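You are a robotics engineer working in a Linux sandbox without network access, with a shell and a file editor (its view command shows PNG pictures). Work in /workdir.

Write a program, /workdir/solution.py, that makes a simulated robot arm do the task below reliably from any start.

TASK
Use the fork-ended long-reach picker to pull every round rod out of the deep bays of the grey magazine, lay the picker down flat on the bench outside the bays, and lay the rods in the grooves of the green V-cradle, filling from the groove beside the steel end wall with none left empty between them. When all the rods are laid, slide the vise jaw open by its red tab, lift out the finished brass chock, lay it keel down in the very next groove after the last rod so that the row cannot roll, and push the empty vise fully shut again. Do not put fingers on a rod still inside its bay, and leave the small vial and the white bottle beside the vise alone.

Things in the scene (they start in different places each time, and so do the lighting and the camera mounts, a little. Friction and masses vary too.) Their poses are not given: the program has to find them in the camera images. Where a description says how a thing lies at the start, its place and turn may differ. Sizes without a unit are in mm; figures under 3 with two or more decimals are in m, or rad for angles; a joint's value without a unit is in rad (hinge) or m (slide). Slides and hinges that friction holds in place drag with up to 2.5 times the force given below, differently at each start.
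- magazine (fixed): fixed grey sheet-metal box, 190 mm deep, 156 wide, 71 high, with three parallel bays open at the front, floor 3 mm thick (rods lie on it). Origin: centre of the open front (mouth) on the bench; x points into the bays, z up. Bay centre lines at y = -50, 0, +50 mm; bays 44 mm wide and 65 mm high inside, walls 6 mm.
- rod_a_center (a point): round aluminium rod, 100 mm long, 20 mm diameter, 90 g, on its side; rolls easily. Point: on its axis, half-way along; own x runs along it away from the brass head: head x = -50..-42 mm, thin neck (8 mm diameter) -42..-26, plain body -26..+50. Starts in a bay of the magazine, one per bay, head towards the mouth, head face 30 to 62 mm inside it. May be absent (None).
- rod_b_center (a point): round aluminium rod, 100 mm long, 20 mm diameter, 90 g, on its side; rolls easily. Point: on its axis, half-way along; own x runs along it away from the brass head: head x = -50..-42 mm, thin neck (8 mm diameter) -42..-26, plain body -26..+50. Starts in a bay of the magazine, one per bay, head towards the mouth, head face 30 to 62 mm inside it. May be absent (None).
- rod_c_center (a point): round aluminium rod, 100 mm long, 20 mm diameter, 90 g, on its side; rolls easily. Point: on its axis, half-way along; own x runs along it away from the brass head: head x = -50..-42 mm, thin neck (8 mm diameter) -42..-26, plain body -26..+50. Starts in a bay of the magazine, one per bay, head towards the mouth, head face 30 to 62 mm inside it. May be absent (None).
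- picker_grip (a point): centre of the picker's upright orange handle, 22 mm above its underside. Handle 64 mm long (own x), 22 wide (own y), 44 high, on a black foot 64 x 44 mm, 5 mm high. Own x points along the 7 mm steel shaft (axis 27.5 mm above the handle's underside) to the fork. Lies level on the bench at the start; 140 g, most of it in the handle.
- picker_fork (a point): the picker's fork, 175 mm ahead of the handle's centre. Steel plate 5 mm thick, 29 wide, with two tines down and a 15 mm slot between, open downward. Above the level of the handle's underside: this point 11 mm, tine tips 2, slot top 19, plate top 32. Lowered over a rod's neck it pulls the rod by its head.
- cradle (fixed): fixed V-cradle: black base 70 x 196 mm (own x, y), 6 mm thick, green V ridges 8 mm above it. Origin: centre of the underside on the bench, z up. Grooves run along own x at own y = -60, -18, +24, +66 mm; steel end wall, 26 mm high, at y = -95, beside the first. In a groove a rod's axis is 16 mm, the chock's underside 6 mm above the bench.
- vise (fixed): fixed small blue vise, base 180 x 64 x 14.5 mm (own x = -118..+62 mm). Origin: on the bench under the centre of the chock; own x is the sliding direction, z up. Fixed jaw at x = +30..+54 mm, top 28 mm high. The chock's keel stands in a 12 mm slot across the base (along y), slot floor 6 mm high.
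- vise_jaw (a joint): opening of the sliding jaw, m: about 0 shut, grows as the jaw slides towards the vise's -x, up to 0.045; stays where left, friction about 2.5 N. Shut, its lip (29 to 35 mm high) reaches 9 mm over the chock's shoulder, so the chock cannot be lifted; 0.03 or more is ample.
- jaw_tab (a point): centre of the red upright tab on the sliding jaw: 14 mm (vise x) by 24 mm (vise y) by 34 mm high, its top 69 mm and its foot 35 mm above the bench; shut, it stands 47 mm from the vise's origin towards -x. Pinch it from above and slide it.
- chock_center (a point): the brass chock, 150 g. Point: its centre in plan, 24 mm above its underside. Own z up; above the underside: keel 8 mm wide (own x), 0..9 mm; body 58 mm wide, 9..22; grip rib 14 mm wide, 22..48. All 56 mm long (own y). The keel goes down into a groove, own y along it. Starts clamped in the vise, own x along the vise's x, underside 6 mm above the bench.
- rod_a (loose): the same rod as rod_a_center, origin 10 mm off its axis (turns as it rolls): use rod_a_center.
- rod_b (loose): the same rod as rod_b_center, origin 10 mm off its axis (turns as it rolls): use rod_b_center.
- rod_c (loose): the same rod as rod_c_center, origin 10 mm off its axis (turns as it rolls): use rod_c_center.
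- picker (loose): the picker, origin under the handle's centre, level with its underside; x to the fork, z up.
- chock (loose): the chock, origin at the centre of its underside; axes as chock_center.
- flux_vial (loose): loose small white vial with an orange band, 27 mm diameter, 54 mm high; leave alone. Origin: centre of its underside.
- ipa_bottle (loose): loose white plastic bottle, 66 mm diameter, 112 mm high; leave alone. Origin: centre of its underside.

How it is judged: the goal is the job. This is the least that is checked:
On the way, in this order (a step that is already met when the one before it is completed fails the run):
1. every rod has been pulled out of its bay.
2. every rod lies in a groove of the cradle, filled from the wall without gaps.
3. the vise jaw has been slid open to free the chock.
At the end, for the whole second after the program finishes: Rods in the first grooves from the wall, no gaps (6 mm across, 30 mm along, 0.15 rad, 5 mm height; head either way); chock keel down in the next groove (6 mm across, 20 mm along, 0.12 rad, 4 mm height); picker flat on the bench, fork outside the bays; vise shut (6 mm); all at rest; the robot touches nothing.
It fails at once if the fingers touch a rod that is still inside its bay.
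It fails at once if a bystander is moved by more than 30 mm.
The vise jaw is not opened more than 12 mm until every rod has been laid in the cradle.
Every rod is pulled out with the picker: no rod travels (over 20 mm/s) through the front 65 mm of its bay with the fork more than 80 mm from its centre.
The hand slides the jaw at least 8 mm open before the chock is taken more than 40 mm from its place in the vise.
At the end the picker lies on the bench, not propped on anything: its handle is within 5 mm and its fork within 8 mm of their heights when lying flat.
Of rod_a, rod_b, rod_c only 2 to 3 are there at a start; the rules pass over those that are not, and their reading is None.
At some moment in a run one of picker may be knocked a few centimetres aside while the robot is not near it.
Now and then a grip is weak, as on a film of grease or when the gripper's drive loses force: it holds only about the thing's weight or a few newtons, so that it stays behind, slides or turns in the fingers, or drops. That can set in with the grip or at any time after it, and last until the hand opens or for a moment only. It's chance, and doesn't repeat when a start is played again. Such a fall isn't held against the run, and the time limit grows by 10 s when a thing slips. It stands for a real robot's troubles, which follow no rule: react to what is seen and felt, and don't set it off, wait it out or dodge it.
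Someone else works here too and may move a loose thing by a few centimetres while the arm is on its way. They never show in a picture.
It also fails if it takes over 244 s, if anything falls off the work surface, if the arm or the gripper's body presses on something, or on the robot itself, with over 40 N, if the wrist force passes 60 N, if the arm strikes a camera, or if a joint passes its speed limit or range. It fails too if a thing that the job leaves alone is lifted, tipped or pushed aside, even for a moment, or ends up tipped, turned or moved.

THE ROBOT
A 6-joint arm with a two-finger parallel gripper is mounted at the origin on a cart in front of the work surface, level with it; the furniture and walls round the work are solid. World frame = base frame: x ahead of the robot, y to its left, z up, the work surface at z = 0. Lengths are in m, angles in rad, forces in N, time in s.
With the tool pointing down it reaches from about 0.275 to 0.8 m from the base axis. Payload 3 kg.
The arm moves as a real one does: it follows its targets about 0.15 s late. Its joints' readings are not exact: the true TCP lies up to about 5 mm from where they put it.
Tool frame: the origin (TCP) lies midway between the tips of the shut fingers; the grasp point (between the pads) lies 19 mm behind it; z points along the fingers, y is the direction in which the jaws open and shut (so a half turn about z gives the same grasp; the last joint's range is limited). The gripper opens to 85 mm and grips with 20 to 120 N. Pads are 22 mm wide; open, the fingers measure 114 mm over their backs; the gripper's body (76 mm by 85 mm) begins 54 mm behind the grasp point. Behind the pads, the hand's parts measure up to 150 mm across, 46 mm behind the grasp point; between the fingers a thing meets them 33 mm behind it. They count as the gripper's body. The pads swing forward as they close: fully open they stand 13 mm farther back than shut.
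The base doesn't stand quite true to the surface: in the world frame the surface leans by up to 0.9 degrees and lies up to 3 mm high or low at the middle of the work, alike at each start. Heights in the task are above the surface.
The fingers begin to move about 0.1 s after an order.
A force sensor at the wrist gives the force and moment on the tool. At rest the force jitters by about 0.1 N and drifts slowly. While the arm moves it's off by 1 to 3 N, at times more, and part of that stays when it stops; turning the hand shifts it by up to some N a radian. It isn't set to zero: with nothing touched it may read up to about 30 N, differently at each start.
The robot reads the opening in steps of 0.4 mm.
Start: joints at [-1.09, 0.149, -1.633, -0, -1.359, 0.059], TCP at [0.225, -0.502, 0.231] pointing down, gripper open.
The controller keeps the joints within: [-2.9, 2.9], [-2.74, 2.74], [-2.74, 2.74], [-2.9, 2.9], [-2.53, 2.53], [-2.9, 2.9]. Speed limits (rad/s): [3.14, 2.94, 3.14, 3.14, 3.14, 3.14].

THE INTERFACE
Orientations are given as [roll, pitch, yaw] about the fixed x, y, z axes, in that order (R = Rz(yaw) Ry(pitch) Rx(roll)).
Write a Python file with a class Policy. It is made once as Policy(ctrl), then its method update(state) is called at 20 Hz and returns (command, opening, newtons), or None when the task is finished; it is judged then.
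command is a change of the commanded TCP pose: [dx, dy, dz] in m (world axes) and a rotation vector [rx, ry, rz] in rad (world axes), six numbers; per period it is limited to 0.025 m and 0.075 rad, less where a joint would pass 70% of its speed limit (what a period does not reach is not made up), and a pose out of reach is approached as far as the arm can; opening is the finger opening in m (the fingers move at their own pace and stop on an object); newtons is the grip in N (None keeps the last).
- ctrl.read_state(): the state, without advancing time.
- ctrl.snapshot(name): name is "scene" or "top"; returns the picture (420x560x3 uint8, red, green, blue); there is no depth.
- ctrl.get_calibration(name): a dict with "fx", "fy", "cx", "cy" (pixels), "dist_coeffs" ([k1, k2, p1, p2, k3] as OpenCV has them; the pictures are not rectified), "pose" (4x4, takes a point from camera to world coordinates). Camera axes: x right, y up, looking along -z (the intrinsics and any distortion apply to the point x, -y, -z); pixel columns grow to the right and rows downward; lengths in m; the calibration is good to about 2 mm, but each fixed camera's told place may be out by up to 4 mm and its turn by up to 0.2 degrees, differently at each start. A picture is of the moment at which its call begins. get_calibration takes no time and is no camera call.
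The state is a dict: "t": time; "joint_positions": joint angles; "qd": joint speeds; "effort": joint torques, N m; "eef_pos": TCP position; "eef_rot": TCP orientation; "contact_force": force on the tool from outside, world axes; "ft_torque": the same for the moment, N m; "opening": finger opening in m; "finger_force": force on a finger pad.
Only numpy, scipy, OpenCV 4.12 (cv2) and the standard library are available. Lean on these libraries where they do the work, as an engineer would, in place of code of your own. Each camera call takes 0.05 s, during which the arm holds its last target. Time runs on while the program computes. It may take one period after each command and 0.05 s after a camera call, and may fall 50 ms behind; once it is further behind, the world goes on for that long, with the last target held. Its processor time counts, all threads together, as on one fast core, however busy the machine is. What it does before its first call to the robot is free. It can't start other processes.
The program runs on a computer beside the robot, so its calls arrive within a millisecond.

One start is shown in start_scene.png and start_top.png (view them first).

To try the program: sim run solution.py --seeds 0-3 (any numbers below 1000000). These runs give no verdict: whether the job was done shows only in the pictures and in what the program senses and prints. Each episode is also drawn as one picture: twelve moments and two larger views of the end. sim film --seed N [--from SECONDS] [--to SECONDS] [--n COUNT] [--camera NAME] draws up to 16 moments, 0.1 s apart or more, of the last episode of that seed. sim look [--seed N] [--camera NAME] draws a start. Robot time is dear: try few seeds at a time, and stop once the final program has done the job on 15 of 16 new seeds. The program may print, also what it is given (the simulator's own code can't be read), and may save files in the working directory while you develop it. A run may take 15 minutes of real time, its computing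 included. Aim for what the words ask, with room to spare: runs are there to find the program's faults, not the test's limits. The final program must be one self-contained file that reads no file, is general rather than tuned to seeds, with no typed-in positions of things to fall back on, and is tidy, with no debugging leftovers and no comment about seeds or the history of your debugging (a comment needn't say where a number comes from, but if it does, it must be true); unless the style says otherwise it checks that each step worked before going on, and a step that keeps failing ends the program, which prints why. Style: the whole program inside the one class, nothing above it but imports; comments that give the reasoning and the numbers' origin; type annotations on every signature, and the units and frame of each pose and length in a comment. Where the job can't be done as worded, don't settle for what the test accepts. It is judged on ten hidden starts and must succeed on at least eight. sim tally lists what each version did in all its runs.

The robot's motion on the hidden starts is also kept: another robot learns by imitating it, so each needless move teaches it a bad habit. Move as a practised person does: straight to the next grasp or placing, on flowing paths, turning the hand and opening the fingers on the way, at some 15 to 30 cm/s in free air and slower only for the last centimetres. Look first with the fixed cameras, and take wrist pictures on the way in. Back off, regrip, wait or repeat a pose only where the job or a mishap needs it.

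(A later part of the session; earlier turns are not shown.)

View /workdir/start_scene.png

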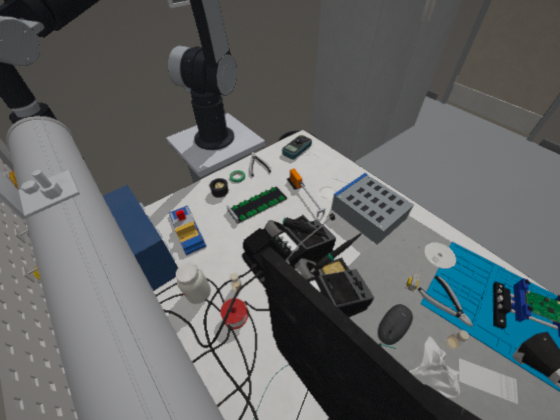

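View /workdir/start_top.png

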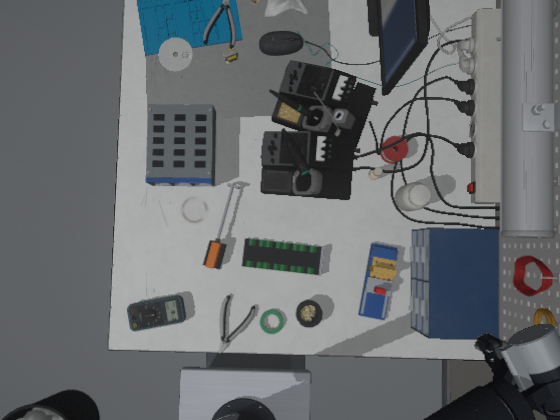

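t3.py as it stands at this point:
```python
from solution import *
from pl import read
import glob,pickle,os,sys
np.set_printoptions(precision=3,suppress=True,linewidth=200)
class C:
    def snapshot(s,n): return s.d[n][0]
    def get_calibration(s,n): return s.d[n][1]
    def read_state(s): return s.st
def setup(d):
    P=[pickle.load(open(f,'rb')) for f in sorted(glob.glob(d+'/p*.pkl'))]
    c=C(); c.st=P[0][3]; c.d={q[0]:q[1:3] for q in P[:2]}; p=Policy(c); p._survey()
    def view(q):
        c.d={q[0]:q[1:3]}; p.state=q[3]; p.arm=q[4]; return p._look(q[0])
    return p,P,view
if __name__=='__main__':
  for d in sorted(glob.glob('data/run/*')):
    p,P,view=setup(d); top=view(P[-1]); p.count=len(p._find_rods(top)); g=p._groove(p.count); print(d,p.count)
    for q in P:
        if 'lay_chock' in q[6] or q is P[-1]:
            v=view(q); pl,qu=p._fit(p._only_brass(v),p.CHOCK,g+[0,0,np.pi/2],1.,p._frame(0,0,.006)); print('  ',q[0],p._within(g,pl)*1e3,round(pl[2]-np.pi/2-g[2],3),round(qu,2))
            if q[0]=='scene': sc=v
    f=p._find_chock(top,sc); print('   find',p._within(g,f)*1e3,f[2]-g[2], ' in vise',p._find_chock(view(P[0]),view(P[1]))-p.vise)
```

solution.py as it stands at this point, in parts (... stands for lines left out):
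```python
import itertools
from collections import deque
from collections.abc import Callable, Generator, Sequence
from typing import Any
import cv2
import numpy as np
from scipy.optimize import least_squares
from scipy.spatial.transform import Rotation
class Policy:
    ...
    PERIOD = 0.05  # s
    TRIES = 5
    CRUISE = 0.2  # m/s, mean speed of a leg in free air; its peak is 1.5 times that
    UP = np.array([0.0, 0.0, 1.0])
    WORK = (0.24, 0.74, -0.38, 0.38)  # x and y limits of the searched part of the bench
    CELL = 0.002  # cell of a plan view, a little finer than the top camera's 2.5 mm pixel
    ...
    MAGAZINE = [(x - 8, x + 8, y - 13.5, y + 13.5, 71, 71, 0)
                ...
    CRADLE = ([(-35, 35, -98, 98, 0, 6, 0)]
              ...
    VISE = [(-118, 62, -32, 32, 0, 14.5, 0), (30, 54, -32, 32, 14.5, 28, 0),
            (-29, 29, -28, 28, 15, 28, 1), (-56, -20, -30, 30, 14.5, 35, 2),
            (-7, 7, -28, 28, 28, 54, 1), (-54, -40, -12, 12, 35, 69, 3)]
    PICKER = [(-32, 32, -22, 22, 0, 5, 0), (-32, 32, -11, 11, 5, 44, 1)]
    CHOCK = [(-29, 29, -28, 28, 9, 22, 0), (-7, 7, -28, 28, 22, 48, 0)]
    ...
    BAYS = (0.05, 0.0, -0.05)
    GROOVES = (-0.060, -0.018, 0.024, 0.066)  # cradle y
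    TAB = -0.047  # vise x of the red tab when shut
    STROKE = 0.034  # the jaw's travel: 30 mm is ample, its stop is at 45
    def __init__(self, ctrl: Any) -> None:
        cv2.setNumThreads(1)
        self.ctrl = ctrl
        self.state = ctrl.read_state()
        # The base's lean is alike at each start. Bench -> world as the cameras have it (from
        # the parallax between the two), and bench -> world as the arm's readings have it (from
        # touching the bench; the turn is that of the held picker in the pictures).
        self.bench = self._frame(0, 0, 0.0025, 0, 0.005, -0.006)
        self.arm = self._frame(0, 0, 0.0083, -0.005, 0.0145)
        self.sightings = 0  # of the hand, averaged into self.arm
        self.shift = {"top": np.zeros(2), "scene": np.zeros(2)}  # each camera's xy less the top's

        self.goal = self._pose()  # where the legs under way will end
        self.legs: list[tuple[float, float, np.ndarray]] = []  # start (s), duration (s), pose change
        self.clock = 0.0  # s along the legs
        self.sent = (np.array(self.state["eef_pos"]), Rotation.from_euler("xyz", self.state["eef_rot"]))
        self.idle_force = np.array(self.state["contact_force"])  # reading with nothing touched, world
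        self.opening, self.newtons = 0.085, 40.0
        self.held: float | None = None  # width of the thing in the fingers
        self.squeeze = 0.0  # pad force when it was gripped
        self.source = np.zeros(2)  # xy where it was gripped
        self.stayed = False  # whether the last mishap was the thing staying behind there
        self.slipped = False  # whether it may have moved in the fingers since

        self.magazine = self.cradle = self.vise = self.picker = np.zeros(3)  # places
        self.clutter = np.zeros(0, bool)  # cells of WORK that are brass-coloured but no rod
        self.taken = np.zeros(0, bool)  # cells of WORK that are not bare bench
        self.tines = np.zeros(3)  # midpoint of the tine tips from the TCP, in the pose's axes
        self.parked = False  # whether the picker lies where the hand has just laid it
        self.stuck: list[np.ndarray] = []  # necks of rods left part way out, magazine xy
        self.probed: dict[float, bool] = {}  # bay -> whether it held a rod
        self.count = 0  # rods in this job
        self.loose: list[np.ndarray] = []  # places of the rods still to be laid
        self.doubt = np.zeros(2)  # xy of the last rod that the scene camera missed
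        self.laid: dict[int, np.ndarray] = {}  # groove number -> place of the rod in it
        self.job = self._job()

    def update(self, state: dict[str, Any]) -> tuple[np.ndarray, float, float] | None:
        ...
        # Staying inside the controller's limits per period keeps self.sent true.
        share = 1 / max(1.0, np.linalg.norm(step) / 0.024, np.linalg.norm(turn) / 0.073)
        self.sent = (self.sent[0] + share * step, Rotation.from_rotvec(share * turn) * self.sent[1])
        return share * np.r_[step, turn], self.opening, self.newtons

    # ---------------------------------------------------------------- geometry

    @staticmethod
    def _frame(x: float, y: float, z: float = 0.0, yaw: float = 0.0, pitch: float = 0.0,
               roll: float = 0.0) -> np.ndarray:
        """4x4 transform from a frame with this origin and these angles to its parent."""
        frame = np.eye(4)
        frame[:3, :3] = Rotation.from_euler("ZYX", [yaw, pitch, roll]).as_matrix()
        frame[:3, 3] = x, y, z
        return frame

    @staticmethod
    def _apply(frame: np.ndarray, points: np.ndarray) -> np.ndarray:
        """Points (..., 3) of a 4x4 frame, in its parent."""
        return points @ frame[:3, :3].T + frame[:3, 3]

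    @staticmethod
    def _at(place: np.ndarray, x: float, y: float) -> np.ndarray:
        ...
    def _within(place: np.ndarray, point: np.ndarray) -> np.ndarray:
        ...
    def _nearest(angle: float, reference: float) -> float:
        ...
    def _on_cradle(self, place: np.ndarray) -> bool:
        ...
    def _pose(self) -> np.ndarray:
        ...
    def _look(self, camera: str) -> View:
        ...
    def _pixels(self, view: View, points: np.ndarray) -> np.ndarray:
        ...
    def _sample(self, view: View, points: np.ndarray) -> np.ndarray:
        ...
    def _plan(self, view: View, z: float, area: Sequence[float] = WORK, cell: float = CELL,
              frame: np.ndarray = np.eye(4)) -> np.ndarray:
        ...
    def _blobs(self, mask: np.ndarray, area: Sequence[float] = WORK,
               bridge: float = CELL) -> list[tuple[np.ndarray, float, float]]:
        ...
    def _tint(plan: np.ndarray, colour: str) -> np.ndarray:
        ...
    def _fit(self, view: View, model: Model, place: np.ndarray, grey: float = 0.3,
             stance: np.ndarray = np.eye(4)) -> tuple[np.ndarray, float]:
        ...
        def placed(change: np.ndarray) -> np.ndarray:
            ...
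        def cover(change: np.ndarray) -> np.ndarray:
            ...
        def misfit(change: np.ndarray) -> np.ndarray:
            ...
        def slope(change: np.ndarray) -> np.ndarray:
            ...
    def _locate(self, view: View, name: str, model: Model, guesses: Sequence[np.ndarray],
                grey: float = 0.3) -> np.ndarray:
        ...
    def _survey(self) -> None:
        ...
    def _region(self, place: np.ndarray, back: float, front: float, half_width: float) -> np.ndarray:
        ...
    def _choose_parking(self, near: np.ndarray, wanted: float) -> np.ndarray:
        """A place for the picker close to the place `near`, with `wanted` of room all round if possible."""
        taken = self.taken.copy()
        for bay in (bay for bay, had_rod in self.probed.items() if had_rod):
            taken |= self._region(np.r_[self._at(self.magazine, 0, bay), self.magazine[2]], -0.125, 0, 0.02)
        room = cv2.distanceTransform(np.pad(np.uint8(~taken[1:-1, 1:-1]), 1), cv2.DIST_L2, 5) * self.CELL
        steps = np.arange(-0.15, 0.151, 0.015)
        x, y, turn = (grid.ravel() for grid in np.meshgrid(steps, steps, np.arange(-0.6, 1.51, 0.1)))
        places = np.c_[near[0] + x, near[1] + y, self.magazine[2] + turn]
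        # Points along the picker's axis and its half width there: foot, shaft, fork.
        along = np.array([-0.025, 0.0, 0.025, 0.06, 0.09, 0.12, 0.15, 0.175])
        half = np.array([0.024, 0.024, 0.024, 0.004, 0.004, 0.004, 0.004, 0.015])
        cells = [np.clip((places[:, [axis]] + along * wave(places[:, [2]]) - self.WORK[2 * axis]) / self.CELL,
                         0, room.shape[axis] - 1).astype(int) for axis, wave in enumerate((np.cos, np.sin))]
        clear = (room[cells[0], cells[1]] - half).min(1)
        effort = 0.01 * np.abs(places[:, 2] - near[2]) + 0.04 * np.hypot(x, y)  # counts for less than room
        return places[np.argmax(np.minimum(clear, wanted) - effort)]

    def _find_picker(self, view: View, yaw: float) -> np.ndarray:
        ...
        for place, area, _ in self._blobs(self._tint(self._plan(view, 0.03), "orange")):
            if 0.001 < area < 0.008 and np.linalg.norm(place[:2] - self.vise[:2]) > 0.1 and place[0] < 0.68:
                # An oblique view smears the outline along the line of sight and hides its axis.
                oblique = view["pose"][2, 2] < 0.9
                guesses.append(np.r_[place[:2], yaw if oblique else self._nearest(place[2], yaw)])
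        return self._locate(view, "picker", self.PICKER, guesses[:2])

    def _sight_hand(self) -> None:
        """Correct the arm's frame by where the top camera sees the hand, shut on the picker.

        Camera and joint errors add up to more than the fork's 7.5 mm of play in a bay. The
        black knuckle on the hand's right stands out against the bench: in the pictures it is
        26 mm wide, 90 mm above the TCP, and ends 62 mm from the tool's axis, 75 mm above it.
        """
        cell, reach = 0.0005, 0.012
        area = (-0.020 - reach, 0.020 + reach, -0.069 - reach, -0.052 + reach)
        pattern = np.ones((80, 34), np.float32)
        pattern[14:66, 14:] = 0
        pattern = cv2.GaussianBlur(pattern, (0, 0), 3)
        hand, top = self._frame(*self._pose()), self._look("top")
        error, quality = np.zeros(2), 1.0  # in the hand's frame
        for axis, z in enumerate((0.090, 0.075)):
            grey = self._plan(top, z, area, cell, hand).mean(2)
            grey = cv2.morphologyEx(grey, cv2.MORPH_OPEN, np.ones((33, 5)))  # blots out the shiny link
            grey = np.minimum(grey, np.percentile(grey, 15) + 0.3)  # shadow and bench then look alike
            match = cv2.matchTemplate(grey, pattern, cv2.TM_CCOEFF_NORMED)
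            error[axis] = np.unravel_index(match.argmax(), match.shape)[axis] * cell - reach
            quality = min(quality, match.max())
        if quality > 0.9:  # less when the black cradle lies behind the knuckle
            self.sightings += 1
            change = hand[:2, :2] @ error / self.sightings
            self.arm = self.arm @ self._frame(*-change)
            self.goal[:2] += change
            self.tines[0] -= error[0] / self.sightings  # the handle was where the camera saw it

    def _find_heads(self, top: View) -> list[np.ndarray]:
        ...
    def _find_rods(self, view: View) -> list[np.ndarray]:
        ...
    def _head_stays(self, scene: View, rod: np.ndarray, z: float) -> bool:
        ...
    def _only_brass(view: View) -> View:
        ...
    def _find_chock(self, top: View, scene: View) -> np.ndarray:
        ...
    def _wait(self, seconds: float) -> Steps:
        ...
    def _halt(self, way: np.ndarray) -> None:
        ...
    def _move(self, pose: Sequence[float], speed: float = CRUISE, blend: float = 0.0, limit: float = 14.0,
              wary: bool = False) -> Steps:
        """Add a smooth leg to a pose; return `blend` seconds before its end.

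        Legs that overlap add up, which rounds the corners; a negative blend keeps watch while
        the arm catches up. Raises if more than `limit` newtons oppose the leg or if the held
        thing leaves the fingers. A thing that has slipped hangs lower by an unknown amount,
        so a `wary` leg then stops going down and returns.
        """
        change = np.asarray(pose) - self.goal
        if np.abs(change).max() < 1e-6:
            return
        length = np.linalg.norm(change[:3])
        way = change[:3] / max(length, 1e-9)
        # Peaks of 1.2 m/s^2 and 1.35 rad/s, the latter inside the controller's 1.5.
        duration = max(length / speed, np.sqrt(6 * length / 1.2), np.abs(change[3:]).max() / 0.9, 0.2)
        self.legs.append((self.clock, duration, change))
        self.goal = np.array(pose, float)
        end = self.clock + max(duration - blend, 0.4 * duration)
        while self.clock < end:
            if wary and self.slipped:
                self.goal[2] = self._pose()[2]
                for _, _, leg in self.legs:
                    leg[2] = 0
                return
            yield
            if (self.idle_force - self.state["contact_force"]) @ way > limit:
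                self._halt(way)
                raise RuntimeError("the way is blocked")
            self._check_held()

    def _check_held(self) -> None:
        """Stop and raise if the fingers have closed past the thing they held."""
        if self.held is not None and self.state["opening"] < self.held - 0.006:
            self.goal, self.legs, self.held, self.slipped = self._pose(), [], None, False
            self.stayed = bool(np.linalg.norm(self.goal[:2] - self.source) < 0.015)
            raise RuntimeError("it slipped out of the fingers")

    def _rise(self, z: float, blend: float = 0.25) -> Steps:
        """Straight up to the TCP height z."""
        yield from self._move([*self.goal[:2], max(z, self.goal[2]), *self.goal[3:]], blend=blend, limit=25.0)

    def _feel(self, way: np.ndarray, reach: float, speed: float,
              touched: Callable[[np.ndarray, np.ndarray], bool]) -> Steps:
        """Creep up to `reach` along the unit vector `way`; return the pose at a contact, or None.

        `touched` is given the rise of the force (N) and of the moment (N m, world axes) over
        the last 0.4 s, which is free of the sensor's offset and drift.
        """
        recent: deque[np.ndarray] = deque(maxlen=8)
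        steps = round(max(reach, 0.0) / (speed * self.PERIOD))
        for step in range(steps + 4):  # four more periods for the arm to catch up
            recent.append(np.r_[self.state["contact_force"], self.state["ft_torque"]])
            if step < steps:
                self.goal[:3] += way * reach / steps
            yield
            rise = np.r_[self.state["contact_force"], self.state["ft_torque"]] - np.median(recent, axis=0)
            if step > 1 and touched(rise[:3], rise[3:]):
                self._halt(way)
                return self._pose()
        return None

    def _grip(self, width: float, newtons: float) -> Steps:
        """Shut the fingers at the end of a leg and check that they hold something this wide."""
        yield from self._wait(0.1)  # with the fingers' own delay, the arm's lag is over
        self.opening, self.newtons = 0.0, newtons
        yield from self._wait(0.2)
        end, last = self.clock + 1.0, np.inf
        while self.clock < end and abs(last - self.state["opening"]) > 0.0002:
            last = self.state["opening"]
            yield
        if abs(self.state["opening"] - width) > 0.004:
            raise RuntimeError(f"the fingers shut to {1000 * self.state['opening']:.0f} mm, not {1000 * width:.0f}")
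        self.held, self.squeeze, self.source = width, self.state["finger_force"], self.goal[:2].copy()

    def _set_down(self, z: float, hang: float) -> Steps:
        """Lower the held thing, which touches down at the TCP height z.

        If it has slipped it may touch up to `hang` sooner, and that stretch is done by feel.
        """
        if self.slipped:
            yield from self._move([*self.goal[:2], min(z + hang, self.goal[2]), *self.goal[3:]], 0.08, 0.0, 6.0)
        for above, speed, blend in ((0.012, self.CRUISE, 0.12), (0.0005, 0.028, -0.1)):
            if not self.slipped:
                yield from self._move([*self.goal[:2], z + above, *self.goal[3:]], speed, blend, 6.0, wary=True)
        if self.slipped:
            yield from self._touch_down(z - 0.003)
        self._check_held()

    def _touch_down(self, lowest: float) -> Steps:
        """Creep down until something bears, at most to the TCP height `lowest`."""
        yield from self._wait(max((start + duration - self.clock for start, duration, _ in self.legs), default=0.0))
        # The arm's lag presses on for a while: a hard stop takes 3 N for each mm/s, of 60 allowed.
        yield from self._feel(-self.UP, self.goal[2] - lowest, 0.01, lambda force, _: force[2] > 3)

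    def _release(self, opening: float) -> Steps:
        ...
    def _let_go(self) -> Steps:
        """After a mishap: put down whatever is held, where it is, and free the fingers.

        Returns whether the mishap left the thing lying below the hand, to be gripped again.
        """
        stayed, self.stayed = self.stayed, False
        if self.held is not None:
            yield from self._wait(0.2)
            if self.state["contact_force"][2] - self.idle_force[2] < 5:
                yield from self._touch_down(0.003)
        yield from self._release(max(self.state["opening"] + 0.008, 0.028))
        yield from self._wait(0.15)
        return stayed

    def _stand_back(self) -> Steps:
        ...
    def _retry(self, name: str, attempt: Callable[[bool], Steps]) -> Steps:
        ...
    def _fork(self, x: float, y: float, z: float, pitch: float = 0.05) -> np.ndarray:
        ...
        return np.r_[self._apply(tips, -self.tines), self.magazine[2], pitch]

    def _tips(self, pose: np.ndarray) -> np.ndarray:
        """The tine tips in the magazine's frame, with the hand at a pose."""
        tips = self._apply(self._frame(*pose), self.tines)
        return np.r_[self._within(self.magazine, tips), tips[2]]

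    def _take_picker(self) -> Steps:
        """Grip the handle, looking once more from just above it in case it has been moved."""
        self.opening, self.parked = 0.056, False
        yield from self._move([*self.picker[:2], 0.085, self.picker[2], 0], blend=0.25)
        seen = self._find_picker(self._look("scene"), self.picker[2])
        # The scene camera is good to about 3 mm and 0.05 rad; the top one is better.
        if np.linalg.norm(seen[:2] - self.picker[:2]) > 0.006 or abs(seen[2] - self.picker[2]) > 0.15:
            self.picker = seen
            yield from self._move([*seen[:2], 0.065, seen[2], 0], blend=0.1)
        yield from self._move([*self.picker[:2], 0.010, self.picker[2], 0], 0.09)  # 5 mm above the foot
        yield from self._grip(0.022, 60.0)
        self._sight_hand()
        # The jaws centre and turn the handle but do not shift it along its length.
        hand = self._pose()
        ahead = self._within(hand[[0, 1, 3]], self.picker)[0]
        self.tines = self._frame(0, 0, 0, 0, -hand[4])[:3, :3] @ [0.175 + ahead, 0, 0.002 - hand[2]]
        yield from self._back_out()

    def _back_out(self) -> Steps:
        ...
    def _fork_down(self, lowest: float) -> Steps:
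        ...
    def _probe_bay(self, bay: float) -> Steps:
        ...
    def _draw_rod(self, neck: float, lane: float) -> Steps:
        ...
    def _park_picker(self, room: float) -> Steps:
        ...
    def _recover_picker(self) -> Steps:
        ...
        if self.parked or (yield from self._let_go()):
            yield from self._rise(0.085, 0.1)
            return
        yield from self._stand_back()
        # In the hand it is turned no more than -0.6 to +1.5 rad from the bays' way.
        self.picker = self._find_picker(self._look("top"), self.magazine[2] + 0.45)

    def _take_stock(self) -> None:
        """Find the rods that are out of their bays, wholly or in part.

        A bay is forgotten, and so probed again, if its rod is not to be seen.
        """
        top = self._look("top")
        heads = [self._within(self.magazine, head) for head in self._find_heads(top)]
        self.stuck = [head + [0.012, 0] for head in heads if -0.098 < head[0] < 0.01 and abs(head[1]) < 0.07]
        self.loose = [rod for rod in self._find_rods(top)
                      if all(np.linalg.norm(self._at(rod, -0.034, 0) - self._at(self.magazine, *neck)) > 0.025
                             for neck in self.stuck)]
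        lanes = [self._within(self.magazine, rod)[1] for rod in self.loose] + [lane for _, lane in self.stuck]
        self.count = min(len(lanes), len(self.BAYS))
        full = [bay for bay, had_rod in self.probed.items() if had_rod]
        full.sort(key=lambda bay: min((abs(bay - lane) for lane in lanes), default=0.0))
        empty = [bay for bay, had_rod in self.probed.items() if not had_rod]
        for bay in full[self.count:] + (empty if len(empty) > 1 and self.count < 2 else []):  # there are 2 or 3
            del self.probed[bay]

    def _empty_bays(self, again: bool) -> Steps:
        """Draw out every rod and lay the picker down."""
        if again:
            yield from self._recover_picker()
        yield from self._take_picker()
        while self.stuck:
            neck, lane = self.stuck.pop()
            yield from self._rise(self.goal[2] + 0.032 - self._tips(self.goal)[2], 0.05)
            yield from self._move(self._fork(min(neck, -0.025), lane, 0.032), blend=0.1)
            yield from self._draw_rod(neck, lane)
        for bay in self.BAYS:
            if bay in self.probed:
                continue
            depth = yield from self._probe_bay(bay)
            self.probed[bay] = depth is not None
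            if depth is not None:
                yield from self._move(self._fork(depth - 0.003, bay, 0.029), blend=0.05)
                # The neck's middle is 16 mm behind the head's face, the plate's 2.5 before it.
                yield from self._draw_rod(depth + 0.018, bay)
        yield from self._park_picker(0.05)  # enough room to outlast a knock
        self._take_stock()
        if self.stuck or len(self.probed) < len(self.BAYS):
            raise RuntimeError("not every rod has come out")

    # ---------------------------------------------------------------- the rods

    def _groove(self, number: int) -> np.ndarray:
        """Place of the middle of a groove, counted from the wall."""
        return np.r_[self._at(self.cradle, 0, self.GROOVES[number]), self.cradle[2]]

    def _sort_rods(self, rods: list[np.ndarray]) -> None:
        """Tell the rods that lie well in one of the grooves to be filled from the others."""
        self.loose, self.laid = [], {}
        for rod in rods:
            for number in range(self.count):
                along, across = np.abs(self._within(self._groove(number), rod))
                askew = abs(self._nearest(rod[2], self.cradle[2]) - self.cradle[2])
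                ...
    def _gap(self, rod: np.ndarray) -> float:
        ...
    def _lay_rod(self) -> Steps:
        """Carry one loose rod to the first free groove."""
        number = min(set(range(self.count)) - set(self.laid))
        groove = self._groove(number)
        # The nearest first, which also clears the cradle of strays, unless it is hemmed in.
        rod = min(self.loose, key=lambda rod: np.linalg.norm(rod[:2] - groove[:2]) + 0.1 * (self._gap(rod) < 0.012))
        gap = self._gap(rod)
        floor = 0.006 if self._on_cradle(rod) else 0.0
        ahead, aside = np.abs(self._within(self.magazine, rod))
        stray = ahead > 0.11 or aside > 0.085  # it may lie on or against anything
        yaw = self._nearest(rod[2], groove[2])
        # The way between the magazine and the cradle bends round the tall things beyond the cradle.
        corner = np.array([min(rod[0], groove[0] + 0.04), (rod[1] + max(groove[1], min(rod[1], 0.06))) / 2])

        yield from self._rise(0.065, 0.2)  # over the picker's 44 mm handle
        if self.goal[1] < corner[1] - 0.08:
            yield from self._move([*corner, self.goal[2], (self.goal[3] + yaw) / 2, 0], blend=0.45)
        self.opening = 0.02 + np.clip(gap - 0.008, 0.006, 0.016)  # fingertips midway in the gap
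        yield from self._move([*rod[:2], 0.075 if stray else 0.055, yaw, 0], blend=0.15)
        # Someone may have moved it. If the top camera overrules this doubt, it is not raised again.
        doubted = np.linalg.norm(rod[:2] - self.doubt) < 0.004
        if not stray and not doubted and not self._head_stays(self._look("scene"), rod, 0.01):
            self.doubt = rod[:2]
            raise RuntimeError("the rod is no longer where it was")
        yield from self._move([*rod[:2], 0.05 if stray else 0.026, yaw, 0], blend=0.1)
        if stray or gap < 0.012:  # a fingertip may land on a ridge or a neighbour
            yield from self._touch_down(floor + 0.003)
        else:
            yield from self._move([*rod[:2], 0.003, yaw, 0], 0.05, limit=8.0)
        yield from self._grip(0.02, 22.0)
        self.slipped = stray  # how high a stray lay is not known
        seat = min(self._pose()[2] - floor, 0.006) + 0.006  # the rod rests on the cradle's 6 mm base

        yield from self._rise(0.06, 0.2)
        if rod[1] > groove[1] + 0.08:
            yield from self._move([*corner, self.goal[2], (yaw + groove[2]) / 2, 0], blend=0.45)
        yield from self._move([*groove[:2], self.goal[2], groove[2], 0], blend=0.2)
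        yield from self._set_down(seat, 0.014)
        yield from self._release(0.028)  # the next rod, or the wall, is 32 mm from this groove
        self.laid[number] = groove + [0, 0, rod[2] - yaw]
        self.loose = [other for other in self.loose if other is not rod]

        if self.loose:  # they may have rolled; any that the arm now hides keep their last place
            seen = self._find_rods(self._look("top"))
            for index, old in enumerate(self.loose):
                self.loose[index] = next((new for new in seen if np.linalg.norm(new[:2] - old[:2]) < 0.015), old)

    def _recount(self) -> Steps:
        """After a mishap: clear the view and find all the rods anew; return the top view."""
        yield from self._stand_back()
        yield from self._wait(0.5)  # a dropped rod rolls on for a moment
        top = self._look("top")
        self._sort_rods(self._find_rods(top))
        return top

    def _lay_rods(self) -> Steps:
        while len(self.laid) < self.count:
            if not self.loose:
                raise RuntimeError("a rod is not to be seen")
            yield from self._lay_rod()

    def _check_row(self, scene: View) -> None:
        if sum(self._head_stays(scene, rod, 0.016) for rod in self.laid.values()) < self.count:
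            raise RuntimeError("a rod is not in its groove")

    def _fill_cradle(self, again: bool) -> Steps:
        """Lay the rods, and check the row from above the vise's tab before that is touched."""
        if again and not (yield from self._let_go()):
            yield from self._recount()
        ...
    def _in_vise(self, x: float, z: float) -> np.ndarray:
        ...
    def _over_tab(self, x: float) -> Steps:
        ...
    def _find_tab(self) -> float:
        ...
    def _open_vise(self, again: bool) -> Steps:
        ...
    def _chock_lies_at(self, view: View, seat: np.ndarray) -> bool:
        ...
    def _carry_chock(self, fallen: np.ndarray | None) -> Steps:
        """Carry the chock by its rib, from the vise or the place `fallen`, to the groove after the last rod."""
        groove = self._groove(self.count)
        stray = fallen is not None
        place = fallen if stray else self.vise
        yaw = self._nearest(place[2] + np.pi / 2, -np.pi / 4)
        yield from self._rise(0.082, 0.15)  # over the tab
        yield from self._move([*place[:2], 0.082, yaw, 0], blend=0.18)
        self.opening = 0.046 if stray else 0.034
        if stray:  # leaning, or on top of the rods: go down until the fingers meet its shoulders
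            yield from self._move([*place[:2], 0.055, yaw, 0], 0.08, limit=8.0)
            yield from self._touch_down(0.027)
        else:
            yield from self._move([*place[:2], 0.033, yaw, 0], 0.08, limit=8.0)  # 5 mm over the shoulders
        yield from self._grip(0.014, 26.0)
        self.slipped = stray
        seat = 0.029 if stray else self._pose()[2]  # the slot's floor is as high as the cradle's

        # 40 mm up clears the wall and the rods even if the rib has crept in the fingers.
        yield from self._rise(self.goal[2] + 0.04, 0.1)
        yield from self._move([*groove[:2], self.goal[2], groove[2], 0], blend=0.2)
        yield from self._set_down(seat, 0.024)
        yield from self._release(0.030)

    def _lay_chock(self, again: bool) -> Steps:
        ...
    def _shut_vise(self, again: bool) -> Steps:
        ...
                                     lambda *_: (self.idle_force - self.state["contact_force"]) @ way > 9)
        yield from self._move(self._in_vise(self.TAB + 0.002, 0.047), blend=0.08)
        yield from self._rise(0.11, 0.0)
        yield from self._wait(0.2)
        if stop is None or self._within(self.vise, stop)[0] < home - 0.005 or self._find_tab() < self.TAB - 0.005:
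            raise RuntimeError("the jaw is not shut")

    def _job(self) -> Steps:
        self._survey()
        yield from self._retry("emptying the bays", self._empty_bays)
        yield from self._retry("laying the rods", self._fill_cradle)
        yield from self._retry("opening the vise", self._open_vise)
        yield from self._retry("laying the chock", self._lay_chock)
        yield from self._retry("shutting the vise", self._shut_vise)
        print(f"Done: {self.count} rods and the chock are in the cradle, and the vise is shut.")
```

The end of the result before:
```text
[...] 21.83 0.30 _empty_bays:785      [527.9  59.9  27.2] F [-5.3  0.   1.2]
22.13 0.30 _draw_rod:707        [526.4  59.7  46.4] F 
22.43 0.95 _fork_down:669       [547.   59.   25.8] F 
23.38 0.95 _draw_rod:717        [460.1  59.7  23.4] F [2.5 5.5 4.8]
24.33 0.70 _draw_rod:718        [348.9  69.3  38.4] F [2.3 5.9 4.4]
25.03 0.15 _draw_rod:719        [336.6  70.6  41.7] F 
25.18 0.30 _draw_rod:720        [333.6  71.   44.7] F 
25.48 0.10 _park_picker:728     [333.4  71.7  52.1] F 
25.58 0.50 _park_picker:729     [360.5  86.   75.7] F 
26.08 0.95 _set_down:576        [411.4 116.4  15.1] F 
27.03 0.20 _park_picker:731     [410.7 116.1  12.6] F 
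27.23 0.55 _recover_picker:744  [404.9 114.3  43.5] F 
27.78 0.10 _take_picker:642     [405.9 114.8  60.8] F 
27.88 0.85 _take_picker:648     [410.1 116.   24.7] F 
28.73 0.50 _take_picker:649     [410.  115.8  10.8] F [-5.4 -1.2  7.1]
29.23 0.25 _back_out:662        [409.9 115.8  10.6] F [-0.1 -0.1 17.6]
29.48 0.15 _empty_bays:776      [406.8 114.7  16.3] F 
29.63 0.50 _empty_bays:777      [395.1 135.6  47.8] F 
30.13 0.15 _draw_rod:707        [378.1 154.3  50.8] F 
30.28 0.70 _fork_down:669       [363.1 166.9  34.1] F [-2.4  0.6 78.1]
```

```bash
cd /workdir && cat > t8.py <<'E'
from t3 import *
for d in sorted(glob.glob('data/run/*')):
    L=read(d[-10:]); 
    try: p,P,view=setup(d)
    except Exception as e: print(d,e); continue
    out=[];prev=None;t0=0
    for i,r in enumerate(L[1:-3],1):
        ff=r[0]['finger_force']; f0=L[i-1][0]['finger_force']
        if f0<3 and ff>=3: t0=r[0]['t']
        if f0>15 and r[0]['t']-t0>0.12 and abs(ff-f0)>2+0.1*f0 and max(q[0]['opening'] for q in L[i:i+3])<L[i-1][0]['opening']+0.003 and (prev is None or r[0]['t']-prev>1.5):
            prev=r[0]['t']; out.append('%s@%.1f(+%.1f) %s'%(r[4],r[0]['t'],r[0]['t']-t0,[round(q[0]['finger_force']) for q in L[i-1:i+7]]))
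    pk=[r for r in L if r[4].startswith('_park_picker')]
    s=''
    if pk and P[-1][0]=='top' and 'job' in P[-1][6]:
        h=pk[-1][1]; f=p._find_picker(view(P[-1]),h[3]); s='park %s moved %s fork %s'%(h[[0,1,3]],f-h[[0,1,3]],p._within(p.magazine,p._at(f,.175,0)))
    print(d[-10:],'mag',p.magazine,s)
    for o in out: print('     ',o)
E
python3 t8.py
```

```text
5138484396 mag [ 0.651  0.108 -0.045] 
5228856100 mag [0.626 0.132 0.018] 
      _probe_bay:605@5.0(+0.3) [59, 44, 40, 39, 39, 39, 39, 39]
5529006553 mag [ 0.623  0.118 -0.135] 
      _lay_rod:769@31.7(+0.3) [29, 37, 11, 28, 34, 34, 34, 34]
      _lay_chock:880@41.2(+1.8) [35, 28, 10, 42, 42, 42, 42, 42]
5824884685 mag [ 0.66   0.144 -0.14 ] 
8674719143 mag [ 0.655  0.135 -0.011] 
      _back_out:637@4.8(+0.2) [60, 44, 10, 7, 6, 5, 4, 4]
      _empty_bays:760@13.0(+3.1) [59, 44, 11, 63, 63, 63, 63, 63]
8854686363 mag [ 0.643  0.201 -0.102] park [ 0.41   0.11  -0.302] moved [ 0.065 -0.018 -0.002] fork [ 0.015 -0.161]
8986611705 mag [ 0.626  0.126 -0.081] 
9077451119 mag [ 0.65   0.172 -0.109] 
5933105232 mag [ 0.654  0.117 -0.014] park [0.404 0.131 0.886] moved [-0.038 -0.039 -0.001] fork [-0.18   0.107]
1474747479 mag [ 0.668  0.146 -0.126] 
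4386989668 mag [ 0.627  0.112 -0.146] park [0.413 0.243 0.154] moved [-0.007  0.033  0.111] fork [-0.081  0.2  ]
4614258628 mag [ 0.626  0.234 -0.122] 
      _lay_rod:826@26.2(+0.4) [23, 17, 16, 15, 0, 0, 0, 0]
5936037942 mag [ 0.655  0.135 -0.011] park [0.419 0.237 0.189] moved [0.017 0.041 0.087] fork [-0.052  0.19 ]
      _park_picker:718@4.9(+0.3) [59, 26, 23, 23, 23, 23, 23, 23]
5974636820 mag [ 0.654  0.117 -0.014] park [0.433 0.22  0.285] moved [-0.03  -0.039 -0.067] fork [-0.082  0.102]
      _probe_bay:681@6.5(+1.9) [59, 18, 10, 64, 65, 65, 65, 65]
      _lay_rod:845@44.5(+0.2) [24, 13, 12, 12, 11, 10, 0, 0]
5997125129 mag [ 0.626  0.126 -0.081] park [0.418 0.248 0.119] moved [-0.002  0.041  0.116] fork [-0.056  0.201]
6417886214 mag [ 0.65   0.172 -0.109] 
      _carry_chock:952@48.7(+0.2) [27, 11, 7, 7, 6, 4, 1, 0]
6354646968 mag [ 0.668  0.146 -0.126] park [ 0.436  0.136 -0.526] moved [0.032 0.066 0.177] fork [-0.036 -0.009]
3432708698 mag [ 0.627  0.112 -0.146] park [0.411 0.252 0.054] moved [-0.006  0.033  0.1  ] fork [-0.077  0.191]
      _lay_rod:845@33.6(+0.2) [23, 4, 2, 24, 27, 27, 27, 27]
7048016827 mag [ 0.626  0.234 -0.122] park [ 0.418  0.113 -0.123] moved [0.017 0.032 0.07 ] fork [-0.004 -0.1  ]
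7809801359 mag [ 0.664  0.147 -0.106] park [0.424 0.262 0.094] moved [ 0.014 -0.043 -0.039] fork [-0.059  0.076]
      _carry_chock:952@54.6(+0.2) [30, 12, 8, 8, 8, 8, 6, 2]
4542480644 mag [ 0.674  0.093 -0.086] 
      _draw_rod:707@12.1(+7.1) [59, 31, 14, 12, 64, 64, 65, 65]
4996099726 mag [0.665 0.108 0.006] 
5374220964 mag [ 0.629  0.152 -0.087] park [0.404 0.261 0.113] moved [-0.007 -0.003  0.037] fork [-0.071  0.127]
5790155269 mag [ 0.653  0.203 -0.142] 
      _back_out:662@5.8(+0.9) [59, 16, 10, 64, 64, 64, 64, 64]
      _back_out:662@11.4(+0.2) [60, 35, 24, 22, 22, 22, 22, 22]
      _draw_rod:717@20.8(+4.6) [59, 31, 14, 12, 64, 64, 64, 64]
5754787771 mag [ 0.645  0.155 -0.136] 
8569886321 mag [ 0.61   0.194 -0.139] 
      _back_out:662@17.6(+1.6) [62, 71, 82, 91, 84, 74, 69, 66]
5700783685 mag [ 0.618  0.106 -0.055] 
      _back_out:662@29.4(+0.2) [59, 42, 27, 25, 25, 25, 25, 25]
8081509539 mag [ 0.664  0.186 -0.135] park [0.425 0.264 0.065] moved [-0.035 -0.066  0.086] fork [-0.105  0.025]
      _back_out:662@9.8(+4.7) [59, 31, 14, 12, 64, 64, 64, 64]
      _draw_rod:707@18.4(+3.1) [59, 18, 13, 64, 64, 64, 64, 64]
```

```bash
cd /workdir && cat > t9.py <<'E'
from t3 import *
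for d in sorted(glob.glob('data/run/*'))[4:]:
    L=read(d[-10:]); p,P,view=setup(d)
    pk=[r for r in L if r[4].startswith('_park_picker')]
    if not pk: continue
    h=pk[-1][1]; s=''
    for q in P[2:]:
        if q[3]['t']>pk[-1][0]['t']-.1:
            try: f=p._find_picker(view(q),h[3]); s+=' %s%.0f:%.0f'%(q[0][0],q[3]['t'],1e3*np.linalg.norm(f[:2]-h[:2]))
            except RuntimeError: s+=' %s%.0f:?'%(q[0][0],q[3]['t'])
    print(d[-10:],s)
E
python3 t9.py; grep -h -i "upset" /tmp/bash_jobs.*/*/stdout | tail -30 | cut -c1-250
```

```text
8674719143  t39:? s40:1 t44:44 s46:44 t49:44 s50:43 t54:44 s55:43 t58:44 s60:43 t63:44 s64:43
8854686363  t26:? s27:3 t31:68 s32:68 t36:68 s38:68 s44:69 s52:68 s55:69 t57:67
8986611705  t25:? s27:? t30:41 s32:? t35:41 s36:? t39:41 s40:? t43:41 s45:? t48:41 s49:?
9077451119  t26:? s27:2 t30:60 s31:60 t34:60 s36:60 t39:60 s40:60 t43:60 s44:60
5933105232  t27:? s28:7 t31:6 s33:7 t36:6 s38:7 s43:55 s52:55 s55:55 t57:55
1474747479  t24:? s26:3 t30:3 s31:3 s37:3 s46:3 s48:75 s48:75 s48:75 s48:75 s48:75
4386989668  t25:? s26:? t30:33 s31:? t35:34 s37:? s42:37 s51:37 s54:37 t56:33
4614258628  t24:? s25:4 t30:35 s31:34 t34:35 s35:34 t39:35 s40:34 t43:35 s44:34
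5936037942  t29:? s30:? t34:44 s35:? s41:45 s50:45 s53:45 t56:44
5974636820  t32:? s33:? t37:1 s38:? t42:49 s43:47 t48:49 s49:? s55:48 s64:48 s67:47 t69:49
5997125129  t25:? s27:? t30:41 s32:? t36:41 s37:? s43:44 s51:44 s54:44 t56:41
6417886214  t26:? s27:2 t31:59 s33:60 t37:59 s38:60 s45:59 t53:60 s53:61 t58:60 s58:61
6354646968  t24:? s25:2 t29:2 s30:2 s36:2 s45:2 s47:2 t50:73
3432708698  t26:? s27:? t31:34 s32:? t37:34 s39:? s44:37 s53:37 s56:37 t58:34
7048016827  t24:? s25:3 t29:36 s30:35 s36:35 s45:35 s48:35 t50:36
7809801359  t33:? s34:? t38:1 s40:? t44:1 s45:1 s51:45 t58:45 s58:45 s66:45 s69:45 t71:45
5374220964  t27:? s28:? t34:8 s36:? t40:8 s41:4 s47:6 t56:8 s60:6 t62:8
5790155269  t45:? s46:4 t51:74 t61:74 s63:73 t67:74 s69:73 s75:74 t84:74 s84:72 t90:74 s90:72 t96:74 s96:72 t102:75 s102:72
5754787771  t30:? s31:3 t39:54 t46:54 s47:56 t51:54 s53:57 s59:54
8569886321  t44:? s44:6 t46:?
5700783685  t27:? s28:3 t29:?
8081509539  t36:? s37:? t43:74 t52:74 s54:74 s60:74 s68:74 s71:74 t73:75
```

```bash
cd /workdir && cp solution.py data/solution_v8.py && cat > edit.py <<'E'
s=open('solution.py').read()
def rep(a,b):
    global s
    assert s.count(a)==1,(s.count(a),a)
    s=s.replace(a,b)
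def between(a,b,new):
    global s
    i,j=s.index(a),s.index(b); assert i<j
    s=s[:i]+new+s[j:]
rep("TRIES = 5","TRIES = 8")
rep("""        self.parked = False  # whether the picker lies where the hand has just laid it
""","""        self.aiming = False  # whether that is being relied on, so that a slip must stop the arm
        self.hooked = False  # whether the fork may be over a rod's neck
        self.parked = False  # whether the picker lies where the hand has just laid it
        self.hinders = False  # whether a knock has left it where it cannot stay
""")
rep("# xy of the last rod that the scene camera missed","# xy of the last thing that the scene camera missed")
rep("steps = np.arange(-0.15, 0.151, 0.015)","steps = np.arange(-0.21, 0.211, 0.015)")
rep('''    def _sight_hand(self) -> None:''','''    def _check_picker(self, top: View) -> None:
        """Note whether the laid-down picker now reaches into a bay, the cradle or the fingers' room beside a rod."""
        try:
            self.picker = self._find_picker(top, self.picker[2])
        except RuntimeError:
            return  # the arm hides it
        barred = self._region(self.magazine, -0.005, 0.19, 0.07) | self._region(self.cradle, -0.035, 0.035, 0.098)
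        for rod in self.loose:
            barred |= self._region(rod, -0.014, 0.014, 0.035)
        parts = ((-0.032, 0.032, 0.022), (0.032, 0.172, 0.004), (0.172, 0.178, 0.015))  # foot, shaft, fork
        self.hinders = any((barred & self._region(self.picker, *part)).any() for part in parts)

    def _sight_hand(self) -> None:''')
between("    def _check_held(self)","    def _rise(",'''    def _check_held(self) -> None:
        """Stop and raise if the fingers have closed past the thing they held, or if it slips while being aimed."""
        lost = self.held is not None and self.state["opening"] < self.held - 0.006
        if lost or self.slipped and self.aiming:
            self.goal, self.legs, self.aiming = self._pose(), [], False
            if not lost:
                raise RuntimeError("it has shifted in the fingers")
            self.held, self.slipped = None, False
            self.stayed = bool(np.linalg.norm(self.goal[:2] - self.source) < 0.015)
            raise RuntimeError("it slipped out of the fingers")

''')
rep("""            yield
            rise = np.r_""","""            yield
            self._check_held()
            rise = np.r_""")
rep('''    def _grip(self, width: float, newtons: float) -> Steps:
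        """Shut the fingers at the end of a leg and check that they hold something this wide."""''',
'''    def _grip(self, width: float, newtons: float, slack: float = 0.004) -> Steps:
        """Shut the fingers at the end of a leg and check that they hold something this wide."""''')
rep('''abs(self.state["opening"] - width) > 0.004:
            raise RuntimeError(f"the fingers''','''abs(self.state["opening"] - width) > slack:
            raise RuntimeError(f"the fingers''')
rep("""            yield from self._touch_down(z - 0.003)
        self._check_held()
""","""            yield from self._touch_down(z - 0.003)
""")
rep('''        """Creep down until something bears, at most to the TCP height `lowest`."""''','''        """Creep down until something bears, at most to the TCP height `lowest`; return whether it did."""''')
rep("""        yield from self._feel(-self.UP, self.goal[2] - lowest, 0.01, lambda force, _: force[2] > 3)
""","""        contact = yield from self._feel(-self.UP, self.goal[2] - lowest, 0.01, lambda force, _: force[2] > 3)
        return contact is not None
""")
rep("""        stayed, self.stayed = self.stayed, False
""","""        stayed, self.stayed, self.aiming = self.stayed, False, False
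""")
rep("""                yield from self._touch_down(0.003)
        yield from self._release(max""","""                yield from self._touch_down(0.003)
        elif self.state["opening"] < 0.008:  # shut on nothing: the tips may rest on what they lost
            yield from self._rise(self.goal[2] + 0.008, -0.1)
        yield from self._release(max""")
between("    def _take_picker(self)","    def _take_stock(",'''    def _in_bay(self) -> bool:
        """Whether the held picker's fork is in a bay or at its very mouth."""
        depth, side, _ = self._tips(self.goal)
        return depth > -0.005 and abs(side) < 0.075

    def _take_picker(self, fallen: bool) -> Steps:
        """Grip the handle, looking once more from just above it in case it has been moved."""
        self.opening, self.parked = 0.056, False
        yield from self._move([*self.picker[:2], 0.085, self.picker[2], 0], blend=0.25)
        try:
            seen = self._find_picker(self._look("scene"), self.picker[2])
        except RuntimeError:
            self._raise_doubt(self.picker, "picker")
            seen = self.picker
        # The scene camera is good to about 3 mm and 0.05 rad; the top one is better.
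        if np.linalg.norm(seen[:2] - self.picker[:2]) > 0.006 or abs(seen[2] - self.picker[2]) > 0.15:
            self.picker = seen
            yield from self._move([*seen[:2], 0.065, seen[2], 0], blend=0.1)
        # To 5 mm above the foot; by feel if it has fallen, since it may then lie on something.
        yield from self._move([*self.picker[:2], 0.040 if fallen else 0.010, self.picker[2], 0], 0.09)
        propped = fallen and (yield from self._touch_down(0.010))
        yield from self._grip(0.022, 60.0)
        self._sight_hand()
        # The jaws centre and turn the handle but do not shift it along its length.
        hand = self._pose()
        ahead = self._within(hand[[0, 1, 3]], self.picker)[0]
        self.tines = self._frame(0, 0, 0, 0, -hand[4])[:3, :3] @ [0.175 + ahead, 0, 0.002 - hand[2]]
        if propped:
            self.tines[2] = -0.008  # as in a usual grip
            self.source = np.zeros(2)  # not to be put back here
            raise RuntimeError("the picker did not lie flat")
        self.aiming = True

    def _back_out(self) -> Steps:
        """Take the picker off the bench and draw it back until the fork can swing in front of the mouth."""
        back = self._at(self.goal[[0, 1, 3]], min(-0.03 - self._tips(self.goal)[0], 0.0), 0)
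        if self._in_bay():  # 4 mm is all the room under the roof if the fork is in mid-hop
            yield from self._rise(self.goal[2] + 0.004, 0.0)
            yield from self._move([*back, *self.goal[2:]], 0.12)
        else:
            yield from self._move([*back, self.goal[2] + 0.023, *self.goal[3:]], 0.12, 0.13)

    def _fork_down(self, lowest: float) -> Steps:
        """Lower the tine tips to the height `lowest`; return their height at a contact or a slip, or None."""
        across = self._frame(0, 0, 0, self.magazine[2])[:3, 1]

        def touched(force: np.ndarray, moment: np.ndarray) -> bool:
            # 0.25 N m is 1.4 N at the fork, and twice the moment's swing as the arm slows.
            return moment @ across < -0.25 or np.linalg.norm(force) > 7 or self.slipped

        contact = yield from self._feel(-self.UP, self._tips(self.goal)[2] - lowest, 0.03, touched)
        return None if contact is None else self._tips(contact)[2]

    def _probe_bay(self, bay: float) -> Steps:
        """Push the bay's rod to the back wall; return the fork's depth there, None if empty.

        The head face is then 84 mm in (190 less the wall and the rod), deeper than any rod
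        starts. The tips run 5 mm above the floor, so the tines meet the head's face.
        """
        inward, across = self._frame(0, 0, 0, self.magazine[2])[:3, :2].T
        # The first bay is reached from the right, so the base joint has to reverse at its mouth.
        # It sticks for a moment, which carries the fork 1 to 5 mm to the left.
        entry = bay - 0.0025 * (bay == self.BAYS[0])
        yield from self._move(self._fork(-0.025, entry, max(self._tips(self.goal)[2], 0.008)), blend=0.2)
        yield from self._move(self._fork(-0.012, entry, 0.008))
        if self.sightings < 2:
            yield from self._wait(0.1)
            self._sight_hand()
        yield from self._move(self._fork(0.006, entry, 0.008), 0.04, 0.18, 6.0)  # gently past the mouth
        yield from self._move(self._fork(0.074, bay, 0.008), 0.09, 0.08, 6.0)
        # The sensor sits 0.16 m above the fork, so its moment feels 1.2 N far above its noise.
        contact = yield from self._feel(inward, 0.021, 0.02, lambda _, moment: moment @ across > 0.2)
        if contact is not None:
            return self._tips(contact)[0]
        # A fork that is not where it is thought to be would feel nothing either: prove it on the floor.
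        floor = yield from self._fork_down(-0.001)
        if floor is None or floor > 0.006:
            raise RuntimeError("the fork has not found the bay's floor")
        yield from self._move(self._fork(0.088, bay, 0.012), blend=0.12)
        yield from self._move(self._fork(-0.025, bay, 0.012), 0.15, 0.08)
        return None

    def _hook_rod(self, neck: float, lane: float) -> Steps:
        """Drop the fork, which is above a neck at (neck, lane) of the magazine's frame, and draw the rod out."""
        # From here on a slip only lets the fork sink where it is to go anyway.
        self.aiming, self.hooked = False, True
        # A rod that lies off centre takes a tine on its neck; the head still stands 6 mm higher.
        stop = yield from self._fork_down(0.006)
        z = 0.006 if stop is None else stop + 0.001
        if z > 0.020 and not self.slipped:
            self.hooked = False
            raise RuntimeError("the fork came down on the rod, not in its neck")
        yield from self._draw_rod(neck, lane, z)

    def _draw_rod(self, neck: float, lane: float, z: float) -> Steps:
        """Draw out a rod hooked at (neck, lane) of the magazine's frame, tine tips at height z, and unhook it."""
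        # The head drops 3 mm as the rod's centre crosses the floor's edge, so the fork follows.
        # The handle rises on the way, to pass 40 mm high over things behind it.
        for x, drop, pitch, blend in ((-0.015, 0.0, 0.12, 0.4), (-0.05, 0.003, 0.19, 0.18)):
            if x < neck:
                yield from self._move(self._fork(x, lane, z - drop, pitch), 0.11, blend)
        yield from self._move(self._fork(-0.112, lane, z - 0.003, 0.21), 0.09)  # tail 22 mm clear
        yield from self._wait(0.15)  # the rod comes to rest in the slot, or it would roll on
        yield from self._move(self._fork(-0.109, lane, z + 0.026, 0.14), blend=0.05)
        self.aiming, self.hooked = True, False

    def _lay_picker(self, room: float | None) -> Steps:
        """Lay the picker down at the nearest place with this much room round it, or with None just where it is."""
        self.aiming = False
        hand = self.goal[[0, 1, 3]]
        place = np.r_[self._at(hand, self.tines[0] - 0.175, 0), hand[2]]
        if room is not None:
            place, self.hooked = self._choose_parking(place, room), False
        over = np.r_[self._at(place, 0.175 - self.tines[0], 0), place[2]]
        if np.linalg.norm(over[:2] - hand[:2]) + 0.175 * abs(over[2] - hand[2]) > 0.02:  # over the rods
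            yield from self._rise(self.goal[2] + 0.04 - self._tips(self.goal)[2], 0.2)
        yield from self._move([*over[:2], self.goal[2], over[2], 0], blend=0.2)
        yield from self._set_down(0.002 - self.tines[2], 0.035)
        yield from self._release(0.045)
        self.picker, self.parked = place, True

    def _recover_picker(self) -> Steps:
        """After a mishap: get the picker out of the hand, to be gripped afresh; return whether it fell."""
        if self.held is not None:
            self.slipped, self.aiming = True, False
            # The bench is known to be clear where it was taken up, and in front of the bay it is in.
            clear = self._in_bay() or np.linalg.norm(self.goal[:2] - self.source) < 0.01
            try:
                if self._in_bay():
                    yield from self._back_out()
                yield from self._lay_picker(None if clear else 0.012)
            except RuntimeError as reason:
                print(f"{self.state['t']:.1f} s, putting the picker down: {reason}")
        if self.parked or (yield from self._let_go()):
            yield from self._rise(0.085, 0.1)
            return False
        yield from self._stand_back()
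        # In the hand it is turned no more than -0.6 to +1.5 rad from the bays' way.
        self.picker = self._find_picker(self._look("top"), self.magazine[2] + 0.45)
        return True

    def _shift_picker(self, again: bool) -> Steps:
        """Move the picker from where a knock has left it to a free place."""
        fallen = again and (yield from self._recover_picker())
        yield from self._rise(0.085)
        yield from self._take_picker(fallen)
        yield from self._back_out()
        yield from self._lay_picker(0.05)
        yield from self._rise(0.065, 0.0)
        self.hinders = False

''')
between("    def _empty_bays(","        self._take_stock()\n        if self.stuck",'''    def _empty_bays(self, again: bool) -> Steps:
        """Draw out every rod and lay the picker down."""
        fallen = again and (yield from self._recover_picker())
        yield from self._take_picker(fallen)
        neck, lane, _ = self._tips(self.goal)
        if self.hooked and abs(lane) < 0.07:  # it was let go over a neck: carry on from there
            yield from self._move(self._fork(neck, lane, 0.006), blend=0.05)
            self.aiming = False
            yield from self._draw_rod(neck, lane, 0.006)
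        else:
            self.hooked = False
            yield from self._back_out()
        while self.stuck:
            neck, lane = self.stuck[-1]
            yield from self._rise(self.goal[2] + 0.032 - self._tips(self.goal)[2], 0.05)
            yield from self._move(self._fork(min(neck, -0.025), lane, 0.032, 0.19), blend=0.1)
            yield from self._move(self._fork(neck, lane, 0.029, 0.19), blend=-0.1)
            yield from self._hook_rod(*self.stuck.pop())
        for bay in self.BAYS:
            if bay in self.probed:
                continue
            depth = yield from self._probe_bay(bay)
            if depth is not None:
                # Up to 6 mm over the head, and on to the neck, whose middle is 16 mm behind
                # the head's face; the middle of the plate stood 2.5 mm before that.
                yield from self._move(self._fork(depth - 0.003, bay, 0.029), blend=0.05)
                yield from self._move(self._fork(depth + 0.018, bay, 0.029), blend=0.05)
            self.probed[bay] = depth is not None
            if depth is not None:
                yield from self._hook_rod(depth + 0.018, bay)
        yield from self._lay_picker(0.05)  # enough room to outlast most knocks
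''')
rep('''        # Someone may have moved it. If the top camera overrules this doubt, it is not raised again.
        doubted = np.linalg.norm(rod[:2] - self.doubt) < 0.004
        if not stray and not doubted and not self._head_stays(self._look("scene"), rod, 0.01):
            self.doubt = rod[:2]
            raise RuntimeError("the rod is no longer where it was")
''','''        if not stray and not self._head_stays(self._look("scene"), rod, 0.01):  # someone may have moved it
            self._raise_doubt(rod, "rod")
''')
rep('''    @staticmethod
    def _only_brass(''','''    def _raise_doubt(self, place: np.ndarray, name: str) -> None:
        """Raise for a thing the scene camera misses, unless the top camera has just confirmed its place."""
        if np.linalg.norm(place[:2] - self.doubt) > 0.004:
            self.doubt = place[:2]
            raise RuntimeError(f"the {name} is not seen where it was")

    @staticmethod
    def _only_brass(''')
rep('''            seen = self._find_rods(self._look("top"))
''','''            top = self._look("top")
            seen = self._find_rods(top)
''')
rep('''< 0.015), old)
''','''< 0.015), old)
            self._check_picker(top)
''')
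rep('''        self._sort_rods(self._find_rods(top))
''','''        self._sort_rods(self._find_rods(top))
        self._check_picker(top)
''')
rep('''    def _lay_rods(self) -> Steps:
        while len(self.laid) < self.count:
''','''    def _lay_rods(self) -> Steps:
        """Lay the rods that are not yet in their grooves."""
        while len(self.laid) < self.count:
            if self.hinders:
                yield from self._retry("moving the picker", self._shift_picker)
''')
rep('''    def _check_row(self, scene: View) -> None:
''','''    def _check_row(self, scene: View) -> None:
        """Raise unless every rod's head shows in its groove."""
''')
rep('''        yield from self._grip(0.014, 26.0)
''','''        yield from self._grip(0.014, 26.0, 0.009 if stray else 0.004)  # a leaning rib rights itself when lifted
''')
rep('''        yield from self._retry("shutting the vise", self._shut_vise)
''','''        yield from self._retry("shutting the vise", self._shut_vise)
        self._check_picker(self._look("top"))
        if self.hinders:
            yield from self._retry("moving the picker", self._shift_picker)
''')
rep('''    def _job(self) -> Steps:
''','''    def _job(self) -> Steps:
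        """The stages in the task's order."""
''')
open('solution.py','w').write(s)
E
python3 edit.py && python3 -c "import solution"; cat > t10.py <<'E'
from t3 import *
import time
for d in sorted(glob.glob('data/run/*'))[5:]:
    L=read(d[-10:]); p,P,view=setup(d)
    pk=[r for r in L if r[4].startswith('_park_picker')]
    if not pk: continue
    h=pk[-1][1]; s=''; p.picker=h[[0,1,3]]
    for q in P[2:]:
        if q[3]['t']>pk[-1][0]['t']+.3 and q[0]=='top':
            v=view(q); p.loose=[r for r in p._find_rods(v) if not p._on_cradle(r)]; t=time.process_time(); p._check_picker(v); s+=' %d:%d(%.0fms)'%(len(p.loose),p.hinders,1e3*(time.process_time()-t))
    print(d[-10:],s)
E
python3 t10.py
```

```text
8854686363  2:0(334ms) 1:0(323ms) 0:0(228ms)
8986611705  2:0(234ms) 2:0(288ms) 2:0(226ms) 2:0(263ms) 2:0(279ms)
9077451119  3:0(204ms) 3:0(252ms) 3:0(195ms) 3:0(251ms)
5933105232  2:0(217ms) 1:0(219ms) 0:0(337ms)
1474747479  1:0(251ms)
4386989668  2:0(168ms) 1:0(227ms) 0:0(273ms)
4614258628  2:0(144ms) 2:0(190ms) 2:0(180ms) 2:0(191ms)
5936037942  1:0(226ms) 0:0(203ms)
5974636820  2:0(153ms) 1:1(168ms) 1:1(181ms) 0:0(274ms)
5997125129  2:0(190ms) 1:0(201ms) 0:0(204ms)
6417886214  2:0(217ms) 1:0(206ms) 0:0(226ms) 0:0(218ms)
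6354646968  1:0(215ms) 0:0(323ms)
3432708698  2:0(166ms) 1:0(193ms) 0:0(274ms)
7048016827  1:0(241ms) 0:0(180ms)
7809801359  2:0(121ms) 1:0(202ms) 0:0(194ms) 0:0(229ms)
5374220964  2:0(226ms) 1:0(181ms) 0:0(157ms) 0:0(132ms)
5790155269  3:0(254ms) 2:0(241ms) 1:0(225ms) 0:0(380ms) 0:0(394ms) 0:0(356ms) 0:0(421ms)
5754787771  2:0(192ms) 2:0(181ms) 1:0(216ms)
8569886321  3:0(36ms)
5700783685  2:0(60ms)
8081509539  1:0(298ms) 1:0(253ms) 0:0(410ms)
```

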